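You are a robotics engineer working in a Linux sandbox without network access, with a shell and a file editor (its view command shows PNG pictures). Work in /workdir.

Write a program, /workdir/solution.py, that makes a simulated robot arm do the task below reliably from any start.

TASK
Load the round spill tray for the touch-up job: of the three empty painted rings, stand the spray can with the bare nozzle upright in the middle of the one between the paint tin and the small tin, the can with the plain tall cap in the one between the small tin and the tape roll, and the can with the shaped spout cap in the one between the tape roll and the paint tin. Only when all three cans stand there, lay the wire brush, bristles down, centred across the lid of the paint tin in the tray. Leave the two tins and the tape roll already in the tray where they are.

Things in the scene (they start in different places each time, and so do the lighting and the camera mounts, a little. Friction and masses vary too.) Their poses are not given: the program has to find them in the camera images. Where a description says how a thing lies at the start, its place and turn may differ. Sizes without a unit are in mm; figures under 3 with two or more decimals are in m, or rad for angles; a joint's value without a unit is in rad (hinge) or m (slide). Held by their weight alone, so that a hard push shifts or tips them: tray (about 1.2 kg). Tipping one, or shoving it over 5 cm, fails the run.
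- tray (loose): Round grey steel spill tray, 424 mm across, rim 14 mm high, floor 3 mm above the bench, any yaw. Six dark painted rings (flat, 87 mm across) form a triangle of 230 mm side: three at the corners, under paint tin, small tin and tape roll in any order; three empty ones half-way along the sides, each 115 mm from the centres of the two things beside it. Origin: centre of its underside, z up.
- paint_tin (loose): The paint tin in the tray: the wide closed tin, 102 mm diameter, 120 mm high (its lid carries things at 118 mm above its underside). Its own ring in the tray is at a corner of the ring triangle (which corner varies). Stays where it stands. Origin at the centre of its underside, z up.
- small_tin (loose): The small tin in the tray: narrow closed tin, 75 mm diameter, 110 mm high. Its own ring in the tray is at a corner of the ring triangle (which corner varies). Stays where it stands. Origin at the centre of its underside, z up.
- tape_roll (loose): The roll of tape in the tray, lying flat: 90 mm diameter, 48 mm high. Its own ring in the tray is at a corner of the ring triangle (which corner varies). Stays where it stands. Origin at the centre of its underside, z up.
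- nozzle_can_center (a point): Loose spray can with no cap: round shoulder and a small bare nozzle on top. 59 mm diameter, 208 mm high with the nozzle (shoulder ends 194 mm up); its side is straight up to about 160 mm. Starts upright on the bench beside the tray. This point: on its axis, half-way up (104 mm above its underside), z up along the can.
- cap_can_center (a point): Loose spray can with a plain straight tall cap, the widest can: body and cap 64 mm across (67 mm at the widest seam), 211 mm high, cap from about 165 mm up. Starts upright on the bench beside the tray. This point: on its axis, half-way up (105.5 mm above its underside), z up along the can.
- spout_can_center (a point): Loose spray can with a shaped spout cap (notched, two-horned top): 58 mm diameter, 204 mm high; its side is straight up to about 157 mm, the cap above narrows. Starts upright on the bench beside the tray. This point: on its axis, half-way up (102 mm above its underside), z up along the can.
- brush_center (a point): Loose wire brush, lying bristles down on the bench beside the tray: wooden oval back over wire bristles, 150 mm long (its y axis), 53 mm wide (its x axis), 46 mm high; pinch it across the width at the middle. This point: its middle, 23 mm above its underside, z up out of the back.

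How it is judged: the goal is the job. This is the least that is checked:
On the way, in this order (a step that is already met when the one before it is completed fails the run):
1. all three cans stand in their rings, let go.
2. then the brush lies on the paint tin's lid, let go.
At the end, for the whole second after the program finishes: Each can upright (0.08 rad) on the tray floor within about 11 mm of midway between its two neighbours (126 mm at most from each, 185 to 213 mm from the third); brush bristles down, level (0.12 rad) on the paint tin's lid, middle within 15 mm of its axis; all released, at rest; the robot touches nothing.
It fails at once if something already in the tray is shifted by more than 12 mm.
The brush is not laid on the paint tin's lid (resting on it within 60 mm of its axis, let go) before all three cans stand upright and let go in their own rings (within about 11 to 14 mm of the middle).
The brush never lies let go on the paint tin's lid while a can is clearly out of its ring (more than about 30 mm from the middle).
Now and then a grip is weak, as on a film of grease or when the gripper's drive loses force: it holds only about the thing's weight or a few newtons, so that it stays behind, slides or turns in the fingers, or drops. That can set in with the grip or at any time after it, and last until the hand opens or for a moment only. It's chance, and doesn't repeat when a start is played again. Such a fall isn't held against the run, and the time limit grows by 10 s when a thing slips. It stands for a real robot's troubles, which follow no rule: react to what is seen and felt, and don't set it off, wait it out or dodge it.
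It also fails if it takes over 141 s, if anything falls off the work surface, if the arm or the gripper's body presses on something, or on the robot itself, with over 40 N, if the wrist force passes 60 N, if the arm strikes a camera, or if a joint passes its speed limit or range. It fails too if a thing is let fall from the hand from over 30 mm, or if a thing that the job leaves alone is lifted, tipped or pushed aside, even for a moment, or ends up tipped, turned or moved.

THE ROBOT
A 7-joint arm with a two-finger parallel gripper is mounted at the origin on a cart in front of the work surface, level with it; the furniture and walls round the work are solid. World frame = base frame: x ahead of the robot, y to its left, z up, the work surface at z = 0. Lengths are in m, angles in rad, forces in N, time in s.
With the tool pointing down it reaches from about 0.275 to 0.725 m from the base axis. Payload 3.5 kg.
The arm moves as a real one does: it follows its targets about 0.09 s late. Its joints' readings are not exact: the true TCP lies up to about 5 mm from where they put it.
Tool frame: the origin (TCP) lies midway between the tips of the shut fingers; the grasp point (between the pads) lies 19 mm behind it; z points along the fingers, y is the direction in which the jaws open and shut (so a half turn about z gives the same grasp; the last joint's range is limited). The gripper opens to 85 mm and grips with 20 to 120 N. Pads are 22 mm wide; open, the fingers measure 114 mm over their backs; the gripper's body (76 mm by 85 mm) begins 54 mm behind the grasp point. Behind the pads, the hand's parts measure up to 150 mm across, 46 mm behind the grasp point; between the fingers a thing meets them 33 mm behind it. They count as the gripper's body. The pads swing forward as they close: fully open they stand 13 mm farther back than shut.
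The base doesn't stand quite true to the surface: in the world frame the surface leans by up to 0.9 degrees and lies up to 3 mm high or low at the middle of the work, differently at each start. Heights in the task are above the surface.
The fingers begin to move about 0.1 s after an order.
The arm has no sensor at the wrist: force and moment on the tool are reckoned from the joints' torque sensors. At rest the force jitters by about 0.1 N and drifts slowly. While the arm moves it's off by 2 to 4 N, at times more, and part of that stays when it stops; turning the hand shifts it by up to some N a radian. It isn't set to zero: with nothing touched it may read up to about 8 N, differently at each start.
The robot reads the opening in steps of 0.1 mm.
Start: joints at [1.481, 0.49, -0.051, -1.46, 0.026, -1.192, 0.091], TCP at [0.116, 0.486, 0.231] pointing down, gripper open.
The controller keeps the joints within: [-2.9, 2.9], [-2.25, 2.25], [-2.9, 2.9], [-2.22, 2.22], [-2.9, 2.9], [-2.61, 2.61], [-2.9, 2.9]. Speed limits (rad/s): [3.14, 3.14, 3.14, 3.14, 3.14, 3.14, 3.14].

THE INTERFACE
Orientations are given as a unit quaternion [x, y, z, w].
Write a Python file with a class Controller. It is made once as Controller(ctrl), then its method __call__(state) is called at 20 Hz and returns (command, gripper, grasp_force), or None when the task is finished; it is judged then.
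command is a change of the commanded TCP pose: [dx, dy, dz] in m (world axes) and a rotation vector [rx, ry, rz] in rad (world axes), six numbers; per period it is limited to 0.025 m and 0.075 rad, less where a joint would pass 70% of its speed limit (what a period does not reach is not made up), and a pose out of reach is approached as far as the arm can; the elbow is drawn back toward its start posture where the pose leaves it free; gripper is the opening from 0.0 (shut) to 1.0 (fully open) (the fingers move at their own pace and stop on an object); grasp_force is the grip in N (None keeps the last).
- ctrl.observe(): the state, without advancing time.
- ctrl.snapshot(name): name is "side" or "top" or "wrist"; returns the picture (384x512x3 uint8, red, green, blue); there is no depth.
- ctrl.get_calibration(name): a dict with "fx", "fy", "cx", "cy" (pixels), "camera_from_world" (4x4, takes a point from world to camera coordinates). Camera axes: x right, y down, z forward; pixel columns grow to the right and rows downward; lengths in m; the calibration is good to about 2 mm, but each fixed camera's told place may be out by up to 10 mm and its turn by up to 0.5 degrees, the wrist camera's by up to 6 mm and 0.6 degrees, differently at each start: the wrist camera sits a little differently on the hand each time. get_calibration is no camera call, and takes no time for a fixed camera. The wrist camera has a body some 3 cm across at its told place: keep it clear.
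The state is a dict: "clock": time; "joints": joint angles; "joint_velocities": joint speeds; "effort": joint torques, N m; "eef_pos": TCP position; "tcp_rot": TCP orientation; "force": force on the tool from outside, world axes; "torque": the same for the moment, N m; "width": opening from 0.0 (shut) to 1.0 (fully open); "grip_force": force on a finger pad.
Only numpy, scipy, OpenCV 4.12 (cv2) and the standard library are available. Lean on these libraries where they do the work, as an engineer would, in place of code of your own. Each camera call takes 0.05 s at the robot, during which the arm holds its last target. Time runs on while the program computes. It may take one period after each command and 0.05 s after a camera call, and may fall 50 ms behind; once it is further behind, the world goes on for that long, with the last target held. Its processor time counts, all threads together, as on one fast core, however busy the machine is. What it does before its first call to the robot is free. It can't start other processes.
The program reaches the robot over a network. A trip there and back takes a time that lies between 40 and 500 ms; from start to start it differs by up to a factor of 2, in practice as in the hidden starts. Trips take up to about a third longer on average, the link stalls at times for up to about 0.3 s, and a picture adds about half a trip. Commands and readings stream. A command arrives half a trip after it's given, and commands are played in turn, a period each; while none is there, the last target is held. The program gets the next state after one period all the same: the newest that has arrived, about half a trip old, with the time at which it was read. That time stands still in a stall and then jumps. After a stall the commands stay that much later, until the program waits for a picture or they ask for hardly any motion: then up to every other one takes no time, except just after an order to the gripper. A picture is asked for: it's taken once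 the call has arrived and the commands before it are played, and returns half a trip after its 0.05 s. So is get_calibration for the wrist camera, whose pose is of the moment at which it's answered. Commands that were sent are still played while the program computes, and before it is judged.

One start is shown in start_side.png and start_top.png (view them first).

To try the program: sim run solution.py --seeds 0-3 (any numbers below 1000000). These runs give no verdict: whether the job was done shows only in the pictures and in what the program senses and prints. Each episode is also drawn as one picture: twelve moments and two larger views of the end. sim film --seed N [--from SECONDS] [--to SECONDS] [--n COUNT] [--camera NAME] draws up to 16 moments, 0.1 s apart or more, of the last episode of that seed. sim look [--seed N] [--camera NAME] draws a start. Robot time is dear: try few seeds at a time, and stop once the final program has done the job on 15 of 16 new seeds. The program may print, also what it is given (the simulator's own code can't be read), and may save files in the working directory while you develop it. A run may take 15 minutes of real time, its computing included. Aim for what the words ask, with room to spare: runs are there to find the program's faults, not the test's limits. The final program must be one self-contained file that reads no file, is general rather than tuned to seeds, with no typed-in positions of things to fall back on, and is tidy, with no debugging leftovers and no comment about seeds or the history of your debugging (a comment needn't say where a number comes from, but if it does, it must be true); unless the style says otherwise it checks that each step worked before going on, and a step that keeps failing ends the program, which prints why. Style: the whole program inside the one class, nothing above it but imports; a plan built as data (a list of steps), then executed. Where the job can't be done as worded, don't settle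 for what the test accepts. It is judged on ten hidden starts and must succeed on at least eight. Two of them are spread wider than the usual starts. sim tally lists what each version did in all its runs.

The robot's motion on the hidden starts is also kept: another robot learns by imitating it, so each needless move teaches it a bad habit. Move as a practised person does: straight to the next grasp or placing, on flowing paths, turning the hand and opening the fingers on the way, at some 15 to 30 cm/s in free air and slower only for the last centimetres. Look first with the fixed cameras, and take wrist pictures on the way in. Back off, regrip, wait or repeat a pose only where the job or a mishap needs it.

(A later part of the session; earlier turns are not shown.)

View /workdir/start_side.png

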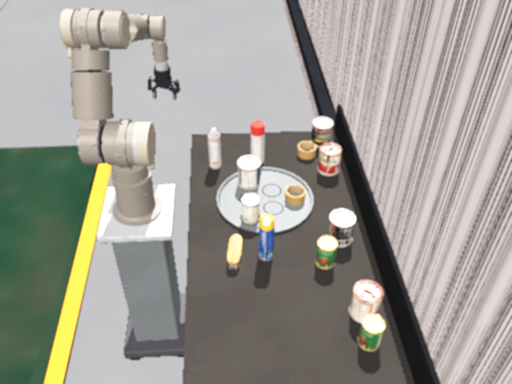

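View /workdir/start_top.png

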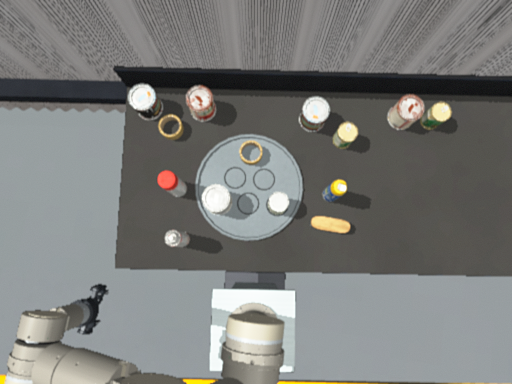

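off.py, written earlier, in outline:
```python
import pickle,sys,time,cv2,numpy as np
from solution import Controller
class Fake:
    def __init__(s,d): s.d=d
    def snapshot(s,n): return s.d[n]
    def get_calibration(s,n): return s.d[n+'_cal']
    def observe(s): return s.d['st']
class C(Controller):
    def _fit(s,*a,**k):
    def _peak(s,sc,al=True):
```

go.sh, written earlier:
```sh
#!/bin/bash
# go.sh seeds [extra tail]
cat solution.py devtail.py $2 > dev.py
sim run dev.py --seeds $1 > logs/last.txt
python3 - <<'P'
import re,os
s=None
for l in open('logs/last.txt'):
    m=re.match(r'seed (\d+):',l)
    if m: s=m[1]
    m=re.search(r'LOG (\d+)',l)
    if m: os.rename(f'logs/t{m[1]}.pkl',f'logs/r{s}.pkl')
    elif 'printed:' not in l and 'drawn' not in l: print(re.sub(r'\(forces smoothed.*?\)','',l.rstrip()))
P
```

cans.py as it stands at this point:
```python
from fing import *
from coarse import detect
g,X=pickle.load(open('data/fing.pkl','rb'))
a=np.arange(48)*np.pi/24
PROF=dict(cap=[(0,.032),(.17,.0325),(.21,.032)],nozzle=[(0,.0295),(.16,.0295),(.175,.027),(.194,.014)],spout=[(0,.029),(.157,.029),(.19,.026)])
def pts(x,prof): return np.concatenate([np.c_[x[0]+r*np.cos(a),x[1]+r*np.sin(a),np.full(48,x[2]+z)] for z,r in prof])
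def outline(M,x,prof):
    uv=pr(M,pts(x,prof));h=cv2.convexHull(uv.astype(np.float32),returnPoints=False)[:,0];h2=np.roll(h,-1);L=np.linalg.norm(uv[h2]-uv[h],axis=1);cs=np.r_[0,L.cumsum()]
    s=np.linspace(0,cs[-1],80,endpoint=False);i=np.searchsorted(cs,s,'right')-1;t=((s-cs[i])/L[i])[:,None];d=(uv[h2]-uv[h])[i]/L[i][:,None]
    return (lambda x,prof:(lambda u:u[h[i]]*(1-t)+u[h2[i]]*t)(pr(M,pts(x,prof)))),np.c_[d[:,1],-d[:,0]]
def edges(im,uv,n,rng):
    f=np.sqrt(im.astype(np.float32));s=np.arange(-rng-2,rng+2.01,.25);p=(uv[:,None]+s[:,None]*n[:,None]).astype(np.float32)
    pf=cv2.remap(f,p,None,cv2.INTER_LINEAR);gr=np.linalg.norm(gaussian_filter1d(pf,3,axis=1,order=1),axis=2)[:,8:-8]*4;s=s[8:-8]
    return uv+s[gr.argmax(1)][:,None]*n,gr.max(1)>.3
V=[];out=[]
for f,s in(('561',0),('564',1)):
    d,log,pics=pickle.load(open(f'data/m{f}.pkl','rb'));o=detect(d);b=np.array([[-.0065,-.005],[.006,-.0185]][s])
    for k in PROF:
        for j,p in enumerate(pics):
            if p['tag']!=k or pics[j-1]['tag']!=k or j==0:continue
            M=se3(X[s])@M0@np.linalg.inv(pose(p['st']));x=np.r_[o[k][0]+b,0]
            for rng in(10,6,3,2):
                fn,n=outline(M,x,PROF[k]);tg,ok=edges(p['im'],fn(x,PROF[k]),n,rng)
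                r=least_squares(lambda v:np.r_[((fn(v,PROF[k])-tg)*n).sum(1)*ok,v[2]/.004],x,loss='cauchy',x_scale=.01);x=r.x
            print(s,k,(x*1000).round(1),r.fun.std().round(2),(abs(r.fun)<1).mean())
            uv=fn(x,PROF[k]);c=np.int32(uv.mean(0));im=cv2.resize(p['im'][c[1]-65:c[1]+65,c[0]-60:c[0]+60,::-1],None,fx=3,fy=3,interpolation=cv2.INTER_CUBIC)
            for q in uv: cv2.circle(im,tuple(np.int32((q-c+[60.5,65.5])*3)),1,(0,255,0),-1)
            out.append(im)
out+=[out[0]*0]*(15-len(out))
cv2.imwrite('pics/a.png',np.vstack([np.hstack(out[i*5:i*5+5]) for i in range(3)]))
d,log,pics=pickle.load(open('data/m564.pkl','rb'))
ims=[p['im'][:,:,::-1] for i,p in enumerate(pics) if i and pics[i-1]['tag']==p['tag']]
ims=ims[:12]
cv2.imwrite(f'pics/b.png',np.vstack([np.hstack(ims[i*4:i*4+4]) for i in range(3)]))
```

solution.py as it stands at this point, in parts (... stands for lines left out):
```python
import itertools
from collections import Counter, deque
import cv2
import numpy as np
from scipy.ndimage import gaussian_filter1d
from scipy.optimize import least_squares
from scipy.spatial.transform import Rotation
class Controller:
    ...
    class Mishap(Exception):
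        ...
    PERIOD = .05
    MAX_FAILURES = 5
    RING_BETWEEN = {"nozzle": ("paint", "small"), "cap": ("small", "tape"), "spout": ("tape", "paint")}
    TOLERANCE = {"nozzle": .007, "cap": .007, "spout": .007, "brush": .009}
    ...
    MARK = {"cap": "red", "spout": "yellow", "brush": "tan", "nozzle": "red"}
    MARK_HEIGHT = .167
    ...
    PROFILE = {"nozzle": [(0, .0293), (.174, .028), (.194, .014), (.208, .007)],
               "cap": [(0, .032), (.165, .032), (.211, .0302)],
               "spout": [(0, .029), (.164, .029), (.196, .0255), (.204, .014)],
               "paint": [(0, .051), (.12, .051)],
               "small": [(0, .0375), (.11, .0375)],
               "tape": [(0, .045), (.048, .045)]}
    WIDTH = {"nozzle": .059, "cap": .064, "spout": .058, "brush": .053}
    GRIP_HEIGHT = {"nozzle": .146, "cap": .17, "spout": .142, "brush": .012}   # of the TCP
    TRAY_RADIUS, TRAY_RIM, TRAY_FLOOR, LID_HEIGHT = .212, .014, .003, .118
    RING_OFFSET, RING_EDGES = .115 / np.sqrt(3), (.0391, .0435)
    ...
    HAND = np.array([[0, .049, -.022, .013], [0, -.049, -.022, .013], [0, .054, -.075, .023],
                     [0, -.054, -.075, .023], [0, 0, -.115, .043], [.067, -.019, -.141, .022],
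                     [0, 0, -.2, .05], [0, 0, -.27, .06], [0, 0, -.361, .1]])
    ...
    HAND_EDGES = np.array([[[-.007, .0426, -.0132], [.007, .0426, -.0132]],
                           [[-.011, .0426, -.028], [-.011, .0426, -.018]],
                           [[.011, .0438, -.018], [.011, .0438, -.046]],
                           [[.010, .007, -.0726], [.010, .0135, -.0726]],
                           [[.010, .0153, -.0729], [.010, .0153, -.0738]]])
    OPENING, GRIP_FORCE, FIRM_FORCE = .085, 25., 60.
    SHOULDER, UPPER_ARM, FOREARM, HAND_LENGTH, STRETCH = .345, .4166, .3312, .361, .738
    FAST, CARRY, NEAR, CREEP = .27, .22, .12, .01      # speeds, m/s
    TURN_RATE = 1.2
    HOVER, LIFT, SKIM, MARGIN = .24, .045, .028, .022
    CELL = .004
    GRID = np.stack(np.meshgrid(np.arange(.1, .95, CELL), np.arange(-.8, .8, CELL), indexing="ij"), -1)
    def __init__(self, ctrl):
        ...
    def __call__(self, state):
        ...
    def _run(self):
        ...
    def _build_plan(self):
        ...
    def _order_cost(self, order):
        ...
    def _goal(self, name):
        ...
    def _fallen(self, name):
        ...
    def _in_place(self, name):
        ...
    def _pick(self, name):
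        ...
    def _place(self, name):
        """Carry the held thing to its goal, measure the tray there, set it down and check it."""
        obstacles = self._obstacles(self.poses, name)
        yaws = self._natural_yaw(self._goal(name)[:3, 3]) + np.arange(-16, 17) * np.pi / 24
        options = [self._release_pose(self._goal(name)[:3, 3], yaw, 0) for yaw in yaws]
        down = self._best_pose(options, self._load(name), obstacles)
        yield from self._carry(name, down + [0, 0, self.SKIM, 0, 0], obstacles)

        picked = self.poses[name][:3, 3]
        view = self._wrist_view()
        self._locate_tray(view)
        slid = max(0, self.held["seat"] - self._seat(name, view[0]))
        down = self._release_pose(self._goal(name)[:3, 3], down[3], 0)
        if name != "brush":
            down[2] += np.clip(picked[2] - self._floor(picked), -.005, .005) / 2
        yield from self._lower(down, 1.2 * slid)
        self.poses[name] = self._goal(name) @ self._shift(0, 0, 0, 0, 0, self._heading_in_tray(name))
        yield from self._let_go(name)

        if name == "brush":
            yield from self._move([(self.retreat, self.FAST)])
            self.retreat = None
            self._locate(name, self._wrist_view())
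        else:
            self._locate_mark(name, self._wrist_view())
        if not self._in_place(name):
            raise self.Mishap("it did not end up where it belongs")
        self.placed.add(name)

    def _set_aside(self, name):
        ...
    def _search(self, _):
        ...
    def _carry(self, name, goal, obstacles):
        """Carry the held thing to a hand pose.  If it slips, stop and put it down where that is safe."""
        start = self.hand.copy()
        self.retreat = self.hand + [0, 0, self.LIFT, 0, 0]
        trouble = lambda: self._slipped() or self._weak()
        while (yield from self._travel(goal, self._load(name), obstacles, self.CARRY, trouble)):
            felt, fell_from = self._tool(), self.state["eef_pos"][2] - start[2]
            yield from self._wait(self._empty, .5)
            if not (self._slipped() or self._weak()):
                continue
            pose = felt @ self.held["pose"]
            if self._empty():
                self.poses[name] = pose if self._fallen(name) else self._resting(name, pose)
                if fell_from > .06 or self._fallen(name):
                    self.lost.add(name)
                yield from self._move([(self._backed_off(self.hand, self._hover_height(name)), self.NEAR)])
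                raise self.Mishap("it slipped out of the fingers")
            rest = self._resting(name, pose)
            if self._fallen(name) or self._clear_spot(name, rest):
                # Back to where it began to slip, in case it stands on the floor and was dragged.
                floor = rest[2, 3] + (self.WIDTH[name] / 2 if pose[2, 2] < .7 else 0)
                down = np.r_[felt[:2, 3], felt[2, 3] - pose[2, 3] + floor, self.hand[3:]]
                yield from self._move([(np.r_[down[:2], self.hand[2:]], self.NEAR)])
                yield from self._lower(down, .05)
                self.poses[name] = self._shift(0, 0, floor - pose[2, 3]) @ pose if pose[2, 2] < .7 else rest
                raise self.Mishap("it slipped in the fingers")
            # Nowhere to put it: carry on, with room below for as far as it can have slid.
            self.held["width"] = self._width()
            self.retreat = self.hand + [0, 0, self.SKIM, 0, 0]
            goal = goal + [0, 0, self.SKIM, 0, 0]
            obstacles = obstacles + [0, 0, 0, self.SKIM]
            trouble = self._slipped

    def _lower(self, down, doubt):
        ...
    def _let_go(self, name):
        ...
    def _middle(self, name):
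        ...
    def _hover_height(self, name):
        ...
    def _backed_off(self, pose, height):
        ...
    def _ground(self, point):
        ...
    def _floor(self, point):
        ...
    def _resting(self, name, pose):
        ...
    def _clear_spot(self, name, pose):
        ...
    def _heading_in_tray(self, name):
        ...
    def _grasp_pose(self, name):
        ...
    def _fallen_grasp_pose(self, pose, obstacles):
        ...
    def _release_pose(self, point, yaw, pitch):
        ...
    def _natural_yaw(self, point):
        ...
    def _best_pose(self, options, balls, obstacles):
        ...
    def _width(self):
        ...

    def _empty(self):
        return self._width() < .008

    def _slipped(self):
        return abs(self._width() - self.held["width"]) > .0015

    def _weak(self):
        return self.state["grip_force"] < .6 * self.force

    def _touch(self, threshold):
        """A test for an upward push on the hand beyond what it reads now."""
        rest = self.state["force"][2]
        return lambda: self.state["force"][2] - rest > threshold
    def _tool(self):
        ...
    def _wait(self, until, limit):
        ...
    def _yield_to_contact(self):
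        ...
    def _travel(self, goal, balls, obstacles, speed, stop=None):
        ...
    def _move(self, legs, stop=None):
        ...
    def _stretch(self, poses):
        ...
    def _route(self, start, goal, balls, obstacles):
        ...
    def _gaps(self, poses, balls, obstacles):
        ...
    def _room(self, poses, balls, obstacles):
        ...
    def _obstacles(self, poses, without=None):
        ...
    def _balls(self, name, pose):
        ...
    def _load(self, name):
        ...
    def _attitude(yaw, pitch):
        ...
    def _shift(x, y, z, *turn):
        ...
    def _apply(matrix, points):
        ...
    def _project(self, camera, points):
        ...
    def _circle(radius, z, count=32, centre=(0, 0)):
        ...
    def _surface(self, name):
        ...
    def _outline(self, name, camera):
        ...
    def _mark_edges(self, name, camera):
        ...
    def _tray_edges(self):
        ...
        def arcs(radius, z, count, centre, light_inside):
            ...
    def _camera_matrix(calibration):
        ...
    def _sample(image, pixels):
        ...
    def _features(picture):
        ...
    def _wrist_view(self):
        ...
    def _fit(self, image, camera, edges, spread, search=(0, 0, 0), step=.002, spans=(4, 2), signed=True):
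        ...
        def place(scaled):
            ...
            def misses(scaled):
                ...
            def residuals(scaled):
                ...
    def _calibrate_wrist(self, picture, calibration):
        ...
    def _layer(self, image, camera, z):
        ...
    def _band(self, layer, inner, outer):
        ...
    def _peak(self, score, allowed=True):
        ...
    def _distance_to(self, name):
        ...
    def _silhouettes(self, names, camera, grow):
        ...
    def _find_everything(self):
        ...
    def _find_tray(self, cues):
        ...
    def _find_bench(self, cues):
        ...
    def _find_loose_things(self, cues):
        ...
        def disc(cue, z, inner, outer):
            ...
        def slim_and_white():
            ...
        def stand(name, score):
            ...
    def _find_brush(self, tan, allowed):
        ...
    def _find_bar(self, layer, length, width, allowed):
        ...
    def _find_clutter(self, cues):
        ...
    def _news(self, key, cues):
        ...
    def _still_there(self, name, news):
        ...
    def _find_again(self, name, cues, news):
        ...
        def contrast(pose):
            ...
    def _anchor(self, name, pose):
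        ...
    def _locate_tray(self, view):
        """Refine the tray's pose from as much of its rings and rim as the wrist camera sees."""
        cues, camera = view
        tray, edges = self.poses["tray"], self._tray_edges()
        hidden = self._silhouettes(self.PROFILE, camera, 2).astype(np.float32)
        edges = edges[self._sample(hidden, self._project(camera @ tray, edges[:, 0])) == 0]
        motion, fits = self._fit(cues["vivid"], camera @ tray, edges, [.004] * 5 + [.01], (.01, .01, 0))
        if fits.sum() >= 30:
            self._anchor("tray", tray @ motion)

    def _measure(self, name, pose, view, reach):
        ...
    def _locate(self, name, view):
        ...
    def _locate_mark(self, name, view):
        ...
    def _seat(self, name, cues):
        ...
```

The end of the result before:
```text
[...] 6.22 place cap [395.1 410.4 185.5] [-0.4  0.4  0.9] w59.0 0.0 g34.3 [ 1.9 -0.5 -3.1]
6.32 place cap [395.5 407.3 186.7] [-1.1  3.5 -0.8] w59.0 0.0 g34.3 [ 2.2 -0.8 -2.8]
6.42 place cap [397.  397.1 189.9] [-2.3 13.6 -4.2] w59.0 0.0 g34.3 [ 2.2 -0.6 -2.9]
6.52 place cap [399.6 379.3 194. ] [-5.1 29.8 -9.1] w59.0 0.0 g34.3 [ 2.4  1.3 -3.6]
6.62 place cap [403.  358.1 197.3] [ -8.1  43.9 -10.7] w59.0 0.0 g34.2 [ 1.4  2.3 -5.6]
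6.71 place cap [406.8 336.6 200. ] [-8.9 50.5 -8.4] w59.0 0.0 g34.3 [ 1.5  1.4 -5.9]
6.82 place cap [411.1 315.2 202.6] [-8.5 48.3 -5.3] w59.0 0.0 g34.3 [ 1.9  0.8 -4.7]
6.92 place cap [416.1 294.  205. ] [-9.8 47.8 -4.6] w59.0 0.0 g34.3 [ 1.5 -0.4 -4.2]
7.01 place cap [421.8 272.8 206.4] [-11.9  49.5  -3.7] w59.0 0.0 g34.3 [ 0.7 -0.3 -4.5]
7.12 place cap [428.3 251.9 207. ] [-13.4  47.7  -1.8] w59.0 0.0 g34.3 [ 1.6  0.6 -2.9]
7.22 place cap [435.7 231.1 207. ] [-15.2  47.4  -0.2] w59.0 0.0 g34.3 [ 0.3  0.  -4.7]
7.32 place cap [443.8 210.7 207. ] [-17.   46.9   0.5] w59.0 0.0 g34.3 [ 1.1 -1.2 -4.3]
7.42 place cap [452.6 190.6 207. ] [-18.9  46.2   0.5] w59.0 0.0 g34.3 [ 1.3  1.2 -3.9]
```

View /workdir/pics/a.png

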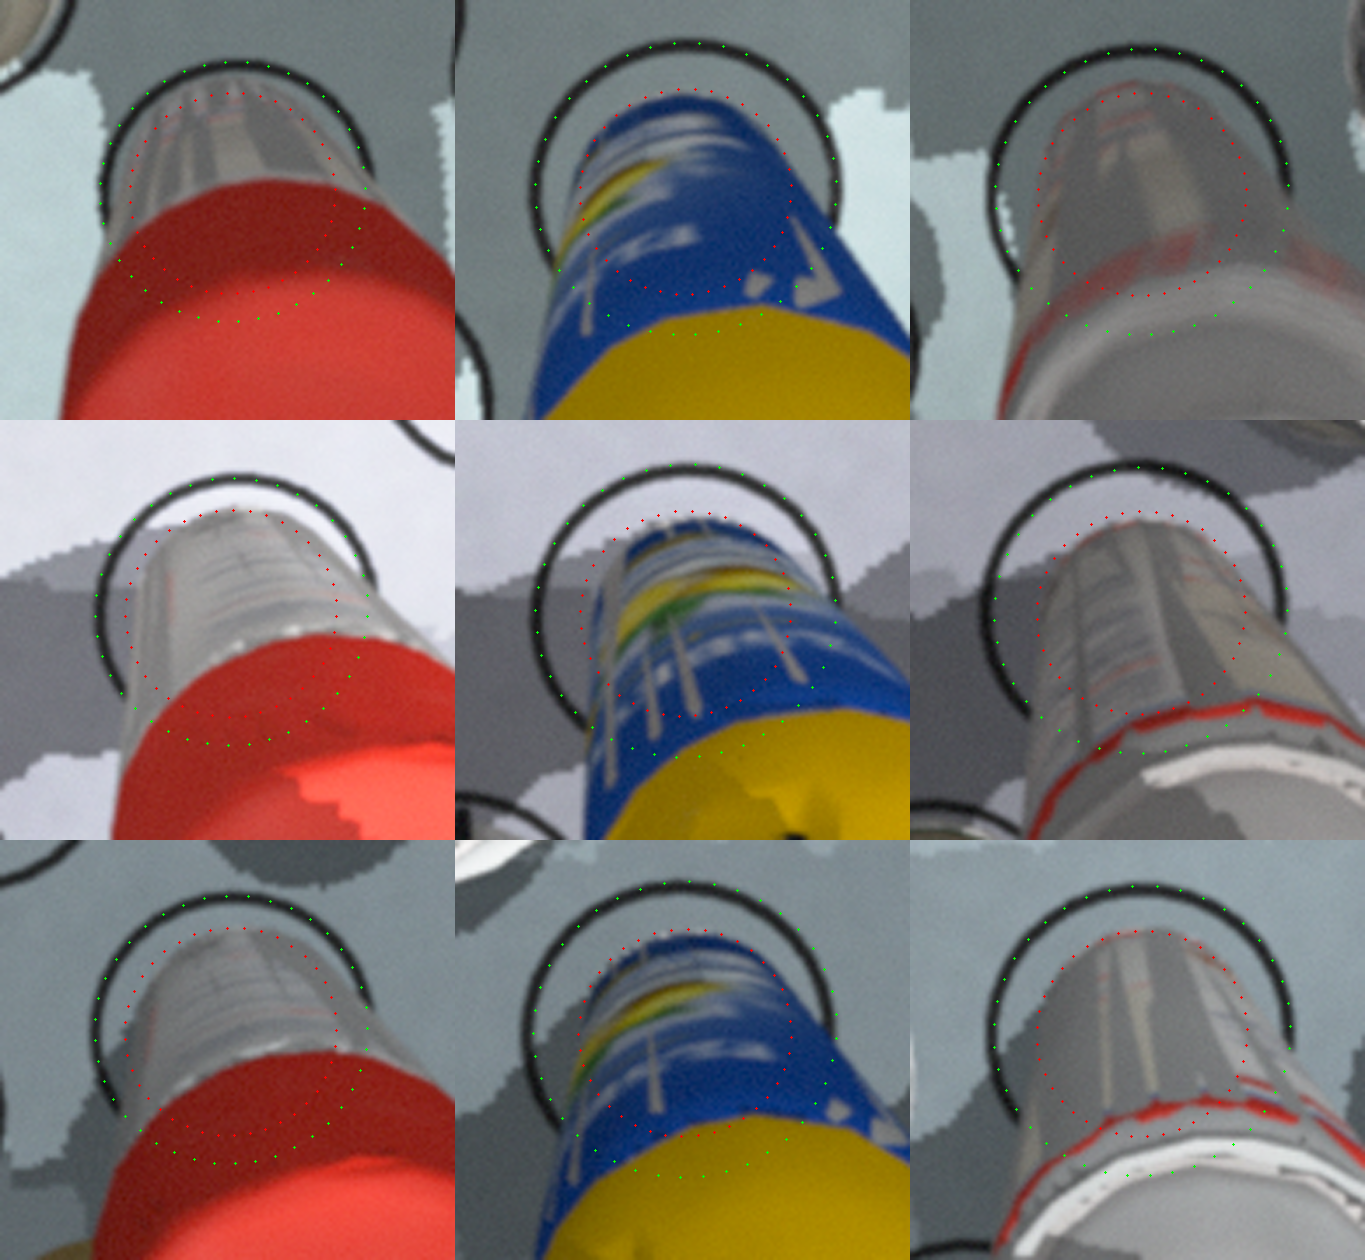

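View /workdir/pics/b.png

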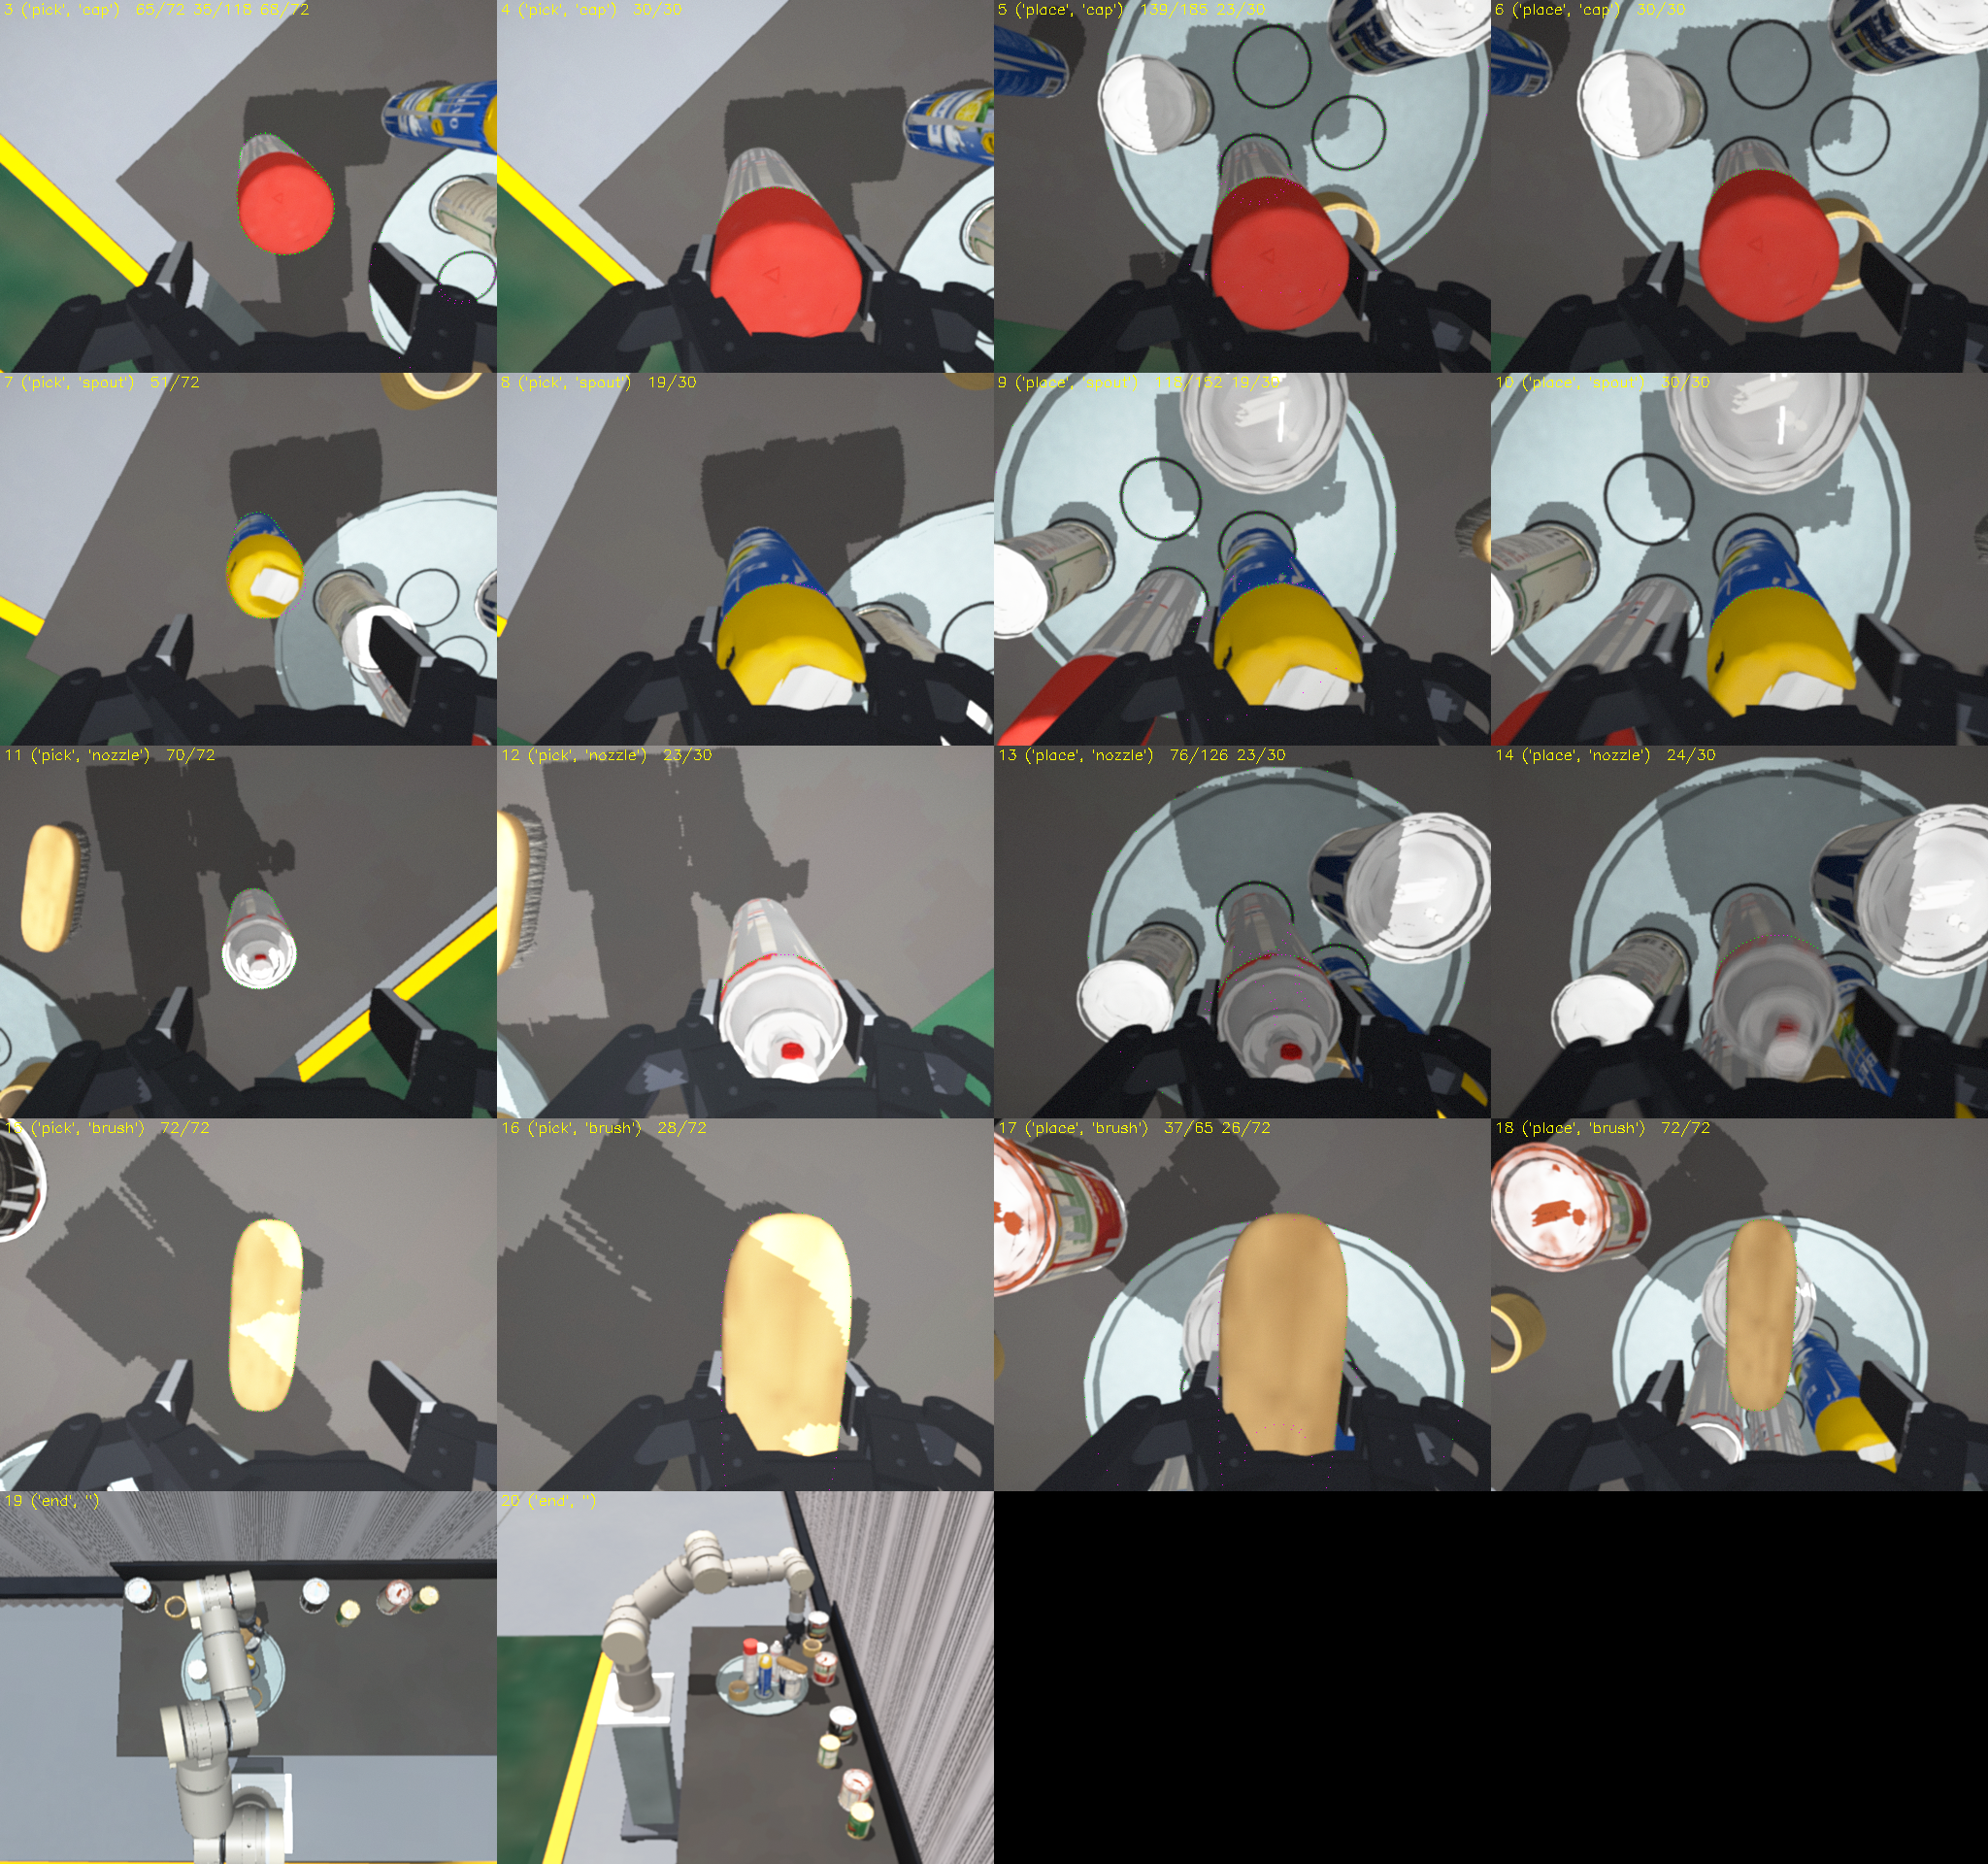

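```bash
cd /workdir; python3 - <<'E'
exec(open('ed.py').read())
r1('''            if not (self._slipped() or self._weak()):
                continue
''','''            if not (self._slipped() or self._weak(.9)):
                self.retreat = self._backed_off(self.hand, start[2] + self.LIFT)
                continue
''')
r1('''    def _weak(self):
        return self.state["grip_force"] < .6 * self.force''','''    def _weak(self, share=.65):
        return self.state["grip_force"] < share * self.force''')
r1('''            self._locate_mark(name, self._wrist_view())
''','''            self._locate_mark(name, self._wrist_view())
            if not self._in_place(name):
                yield from self._wait(lambda: False, .5)    # it may still be rocking
                self._locate_mark(name, self._wrist_view())
''')
r1("[.004] * 5 + [.01], (.01, .01, 0))","[.006, .006, .004, .004, .004, .01],\n                                 (.016, .016, 0))")
save()
E
cat > knock.py <<'E'

_Dev = Controller
class Controller(_Dev):
    knocked = None
    def _carry(s, name, goal, obstacles):
        rng = np.random.default_rng(int(abs(s.poses['tray'][0, 3]) * 1e5))
        if s.knocked is None:
            s.knocked = name
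            p = s.poses[name][:2, 3].copy(); best = None
            for a in rng.uniform(0, 2 * np.pi, 60):
                d = np.array([np.cos(a), np.sin(a)]); pts = p + np.outer([-.07, .06, .12, .18, .24], d)
                ob = s._obstacles({k: v for k, v in s.poses.items() if k != name and (k != 'tray' or not TRAY)})
                gap = (np.linalg.norm(pts[:, None] - ob[:, :2], axis=-1) - ob[:, 2]).min()
                ij = np.clip(((pts - s.GRID[0, 0]) / s.CELL).astype(int), 0, [210, 399])
                intray = np.linalg.norm(pts[-2] - s.poses['tray'][:2, 3]) < .2
                if gap > .045 and s.edge_distance[ij[1:, 0], ij[1:, 1]].min() > .08 and .3 < np.linalg.norm(pts[3]) < .68 and intray == TRAY: best = d; break
            if best is None: print('no room'); s.knocked = None; yield from _Dev._carry(s, name, goal, obstacles); return
            yield from s._let_go(name); yaw = s.hand[3]
            yield from s._move([(s.retreat, .2), (np.r_[p - .065 * d, .25, yaw, 0], .2)]); s.opening = 0.; yield from s._wait(s._empty, 1)
            yield from s._move([(np.r_[p - .065 * d, .175, yaw, 0], .2), (np.r_[p + .04 * d, .175, yaw, 0], .12), (np.r_[p + .04 * d, .25, yaw, 0], .2)])
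            print('knocked', name, p.round(2), d.round(2))
            raise s.Mishap('TEST')
        yield from _Dev._carry(s, name, goal, obstacles)
    def _place(s, n):
        yield from _Dev._place(s, n)
        if s.knocked: s.plan.clear()
TRAY = False
E
./go.sh 0-3 knock.py; python3 - <<'E'
import off,numpy as np,cv2
c,d=off.load(36);print(c.poses['nozzle'][:2,3])
ims=[]
for k in('top','side'):
    im=d[k][:,:,::-1].copy()
    for p in(c.poses['nozzle'],c._shift(.752,.156,0)): cv2.polylines(im,[np.int32(cv2.convexHull(c._project(c.cameras[k]@p,c._surface('nozzle')).astype(np.float32)))],True,(0,255,0))
    ims.append(cv2.resize(im[60:300,120:400],None,fx=3,fy=3))
cv2.imwrite('pics/b.png',np.hstack(ims))
E
```

View /workdir/pics/b.png

```text
seed 0: ran (41.93 s, 0.38 s of it while the program computed)
  peaks : {'wrist_N': 10.64, 'joint_speed': 0.42}
    knocked nozzle [0.39 0.26] [1.   0.08]
    9.1 s, place nozzle: TEST
    10.6 s, pick nozzle: the wrist camera does not find it there
      found {'cap': ([0.423, -0.367, 0.106], [0.0, -0.0, 1.0]), 'spout': ([0.551, -0.323, 0.106], [0.0, -0.0, 1.0]), 'brush': ([0.563, 0.397, 0.026], [0.0, -0.0, 1.0]), 'nozzle': ([0.52, 0.248, 0.032], [1.0, 0.0, 0.0])}
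      aside nozzle [0.55 0.25 0.02 0.05 0.  ]
      aside nozzle [ 0.4   0.35  0.03 -0.82  0.79]
        nozzle doubt 0.1 dz -0.7 off [-1.2 -3.4 -0. ] fit 0.67
        nozzle doubt 0.1 dz -0.7 off [-1.2 -3.4 -0. ] fit 0.67
    Done: the three cans stand in their rings and the brush lies on the paint tin.
seed 1: ran (39.93 s, 0.38 s of it while the program computed)
  peaks : {'wrist_N': 18.76, 'joint_speed': 0.49}
    knocked cap [0.47 0.27] [ 0.95 -0.31]
    8.5 s, place cap: TEST
    10.0 s, pick cap: the wrist camera does not find it there
      found {'cap': ([0.608, 0.204, 0.032], [1.0, -0.2, 0.0]), 'spout': ([0.487, -0.325, 0.106], [0.0, 0.0, 1.0]), 'brush': ([0.502, 0.415, 0.023], [0.0, 0.0, 1.0]), 'nozzle': ([0.547, -0.417, 0.106], [0.0, 0.0, 1.0])}
      aside cap [ 0.62  0.2   0.02 -0.21  0.  ]
      aside cap [ 0.37  0.27  0.03 -0.92  0.79]
        cap doubt 0.0 dz -0.9 off [-2.1 -1.1  0. ] fit 1.00
        cap doubt 0.0 dz -0.9 off [-2.1 -1.1  0. ] fit 1.00
    Done: the three cans stand in their rings and the brush lies on the paint tin.
seed 2: stopped at 34.28 s: the arm or the gripper's body pressed on something with over 40 N (gripper body on spout_can_c1) (34.28 s, 0.41 s of it while the program computed)
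  peaks : {'wrist_N': 18.33, 'joint_speed': 0.4}
    knocked spout [0.41 0.3 ] [ 1.   -0.04]
    9.0 s, place spout: TEST
    10.6 s, pick spout: the wrist camera does not find it there
      found {'cap': ([0.55, -0.307, 0.102], [-0.0, -0.0, 1.0]), 'spout': ([0.544, 0.292, 0.028], [1.0, -0.2, 0.0]), 'brush': ([0.557, 0.425, 0.023], [-0.0, -0.0, 1.0]), 'nozzle': ([0.31, -0.302, 0.102], [-0.0, -0.0, 1.0])}
      aside spout [ 0.54  0.29  0.02 -0.09  0.  ]
      aside spout [ 0.42  0.35  0.02 -0.8   0.79]
seed 3: ran (46.74 s, 0.5 s of it while the program computed)
  peaks : {'wrist_N': 12.42, 'joint_speed': 0.34}
    knocked spout [0.48 0.34] [-0.53 -0.85]
    9.2 s, place spout: TEST
    10.7 s, pick spout: the wrist camera does not find it there
      found {'cap': ([0.493, -0.457, 0.103], [-0.0, -0.0, 1.0]), 'spout': ([0.412, 0.232, 0.028], [-0.5, -0.9, 0.0]), 'brush': ([0.346, 0.432, 0.022], [-0.0, -0.0, 1.0]), 'nozzle': ([0.466, -0.333, 0.103], [-0.0, -0.0, 1.0])}
      aside spout [0.42 0.25 0.01 1.04 0.  ]
      aside spout [ 0.52  0.32  0.02  2.24 -0.79]
        spout doubt 0.2 dz 0.2 off [ 4.4 -9.2  0. ] fit 1.00
        spout doubt 0.2 dz 0.2 off [ 4.1 -7.9  0. ] fit 1.00
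    39.2 s, place spout: it did not end up where it belongs
        spout doubt 0.1 dz -1.1 off [ 1.1 -0.3  0. ] fit 1.00
        spout doubt 0.1 dz -1.1 off [ 1.1 -0.3  0. ] fit 1.00
    Done: the three cans stand in their rings and the brush lies on the paint tin.
4 run
[0.744 0.152]
```

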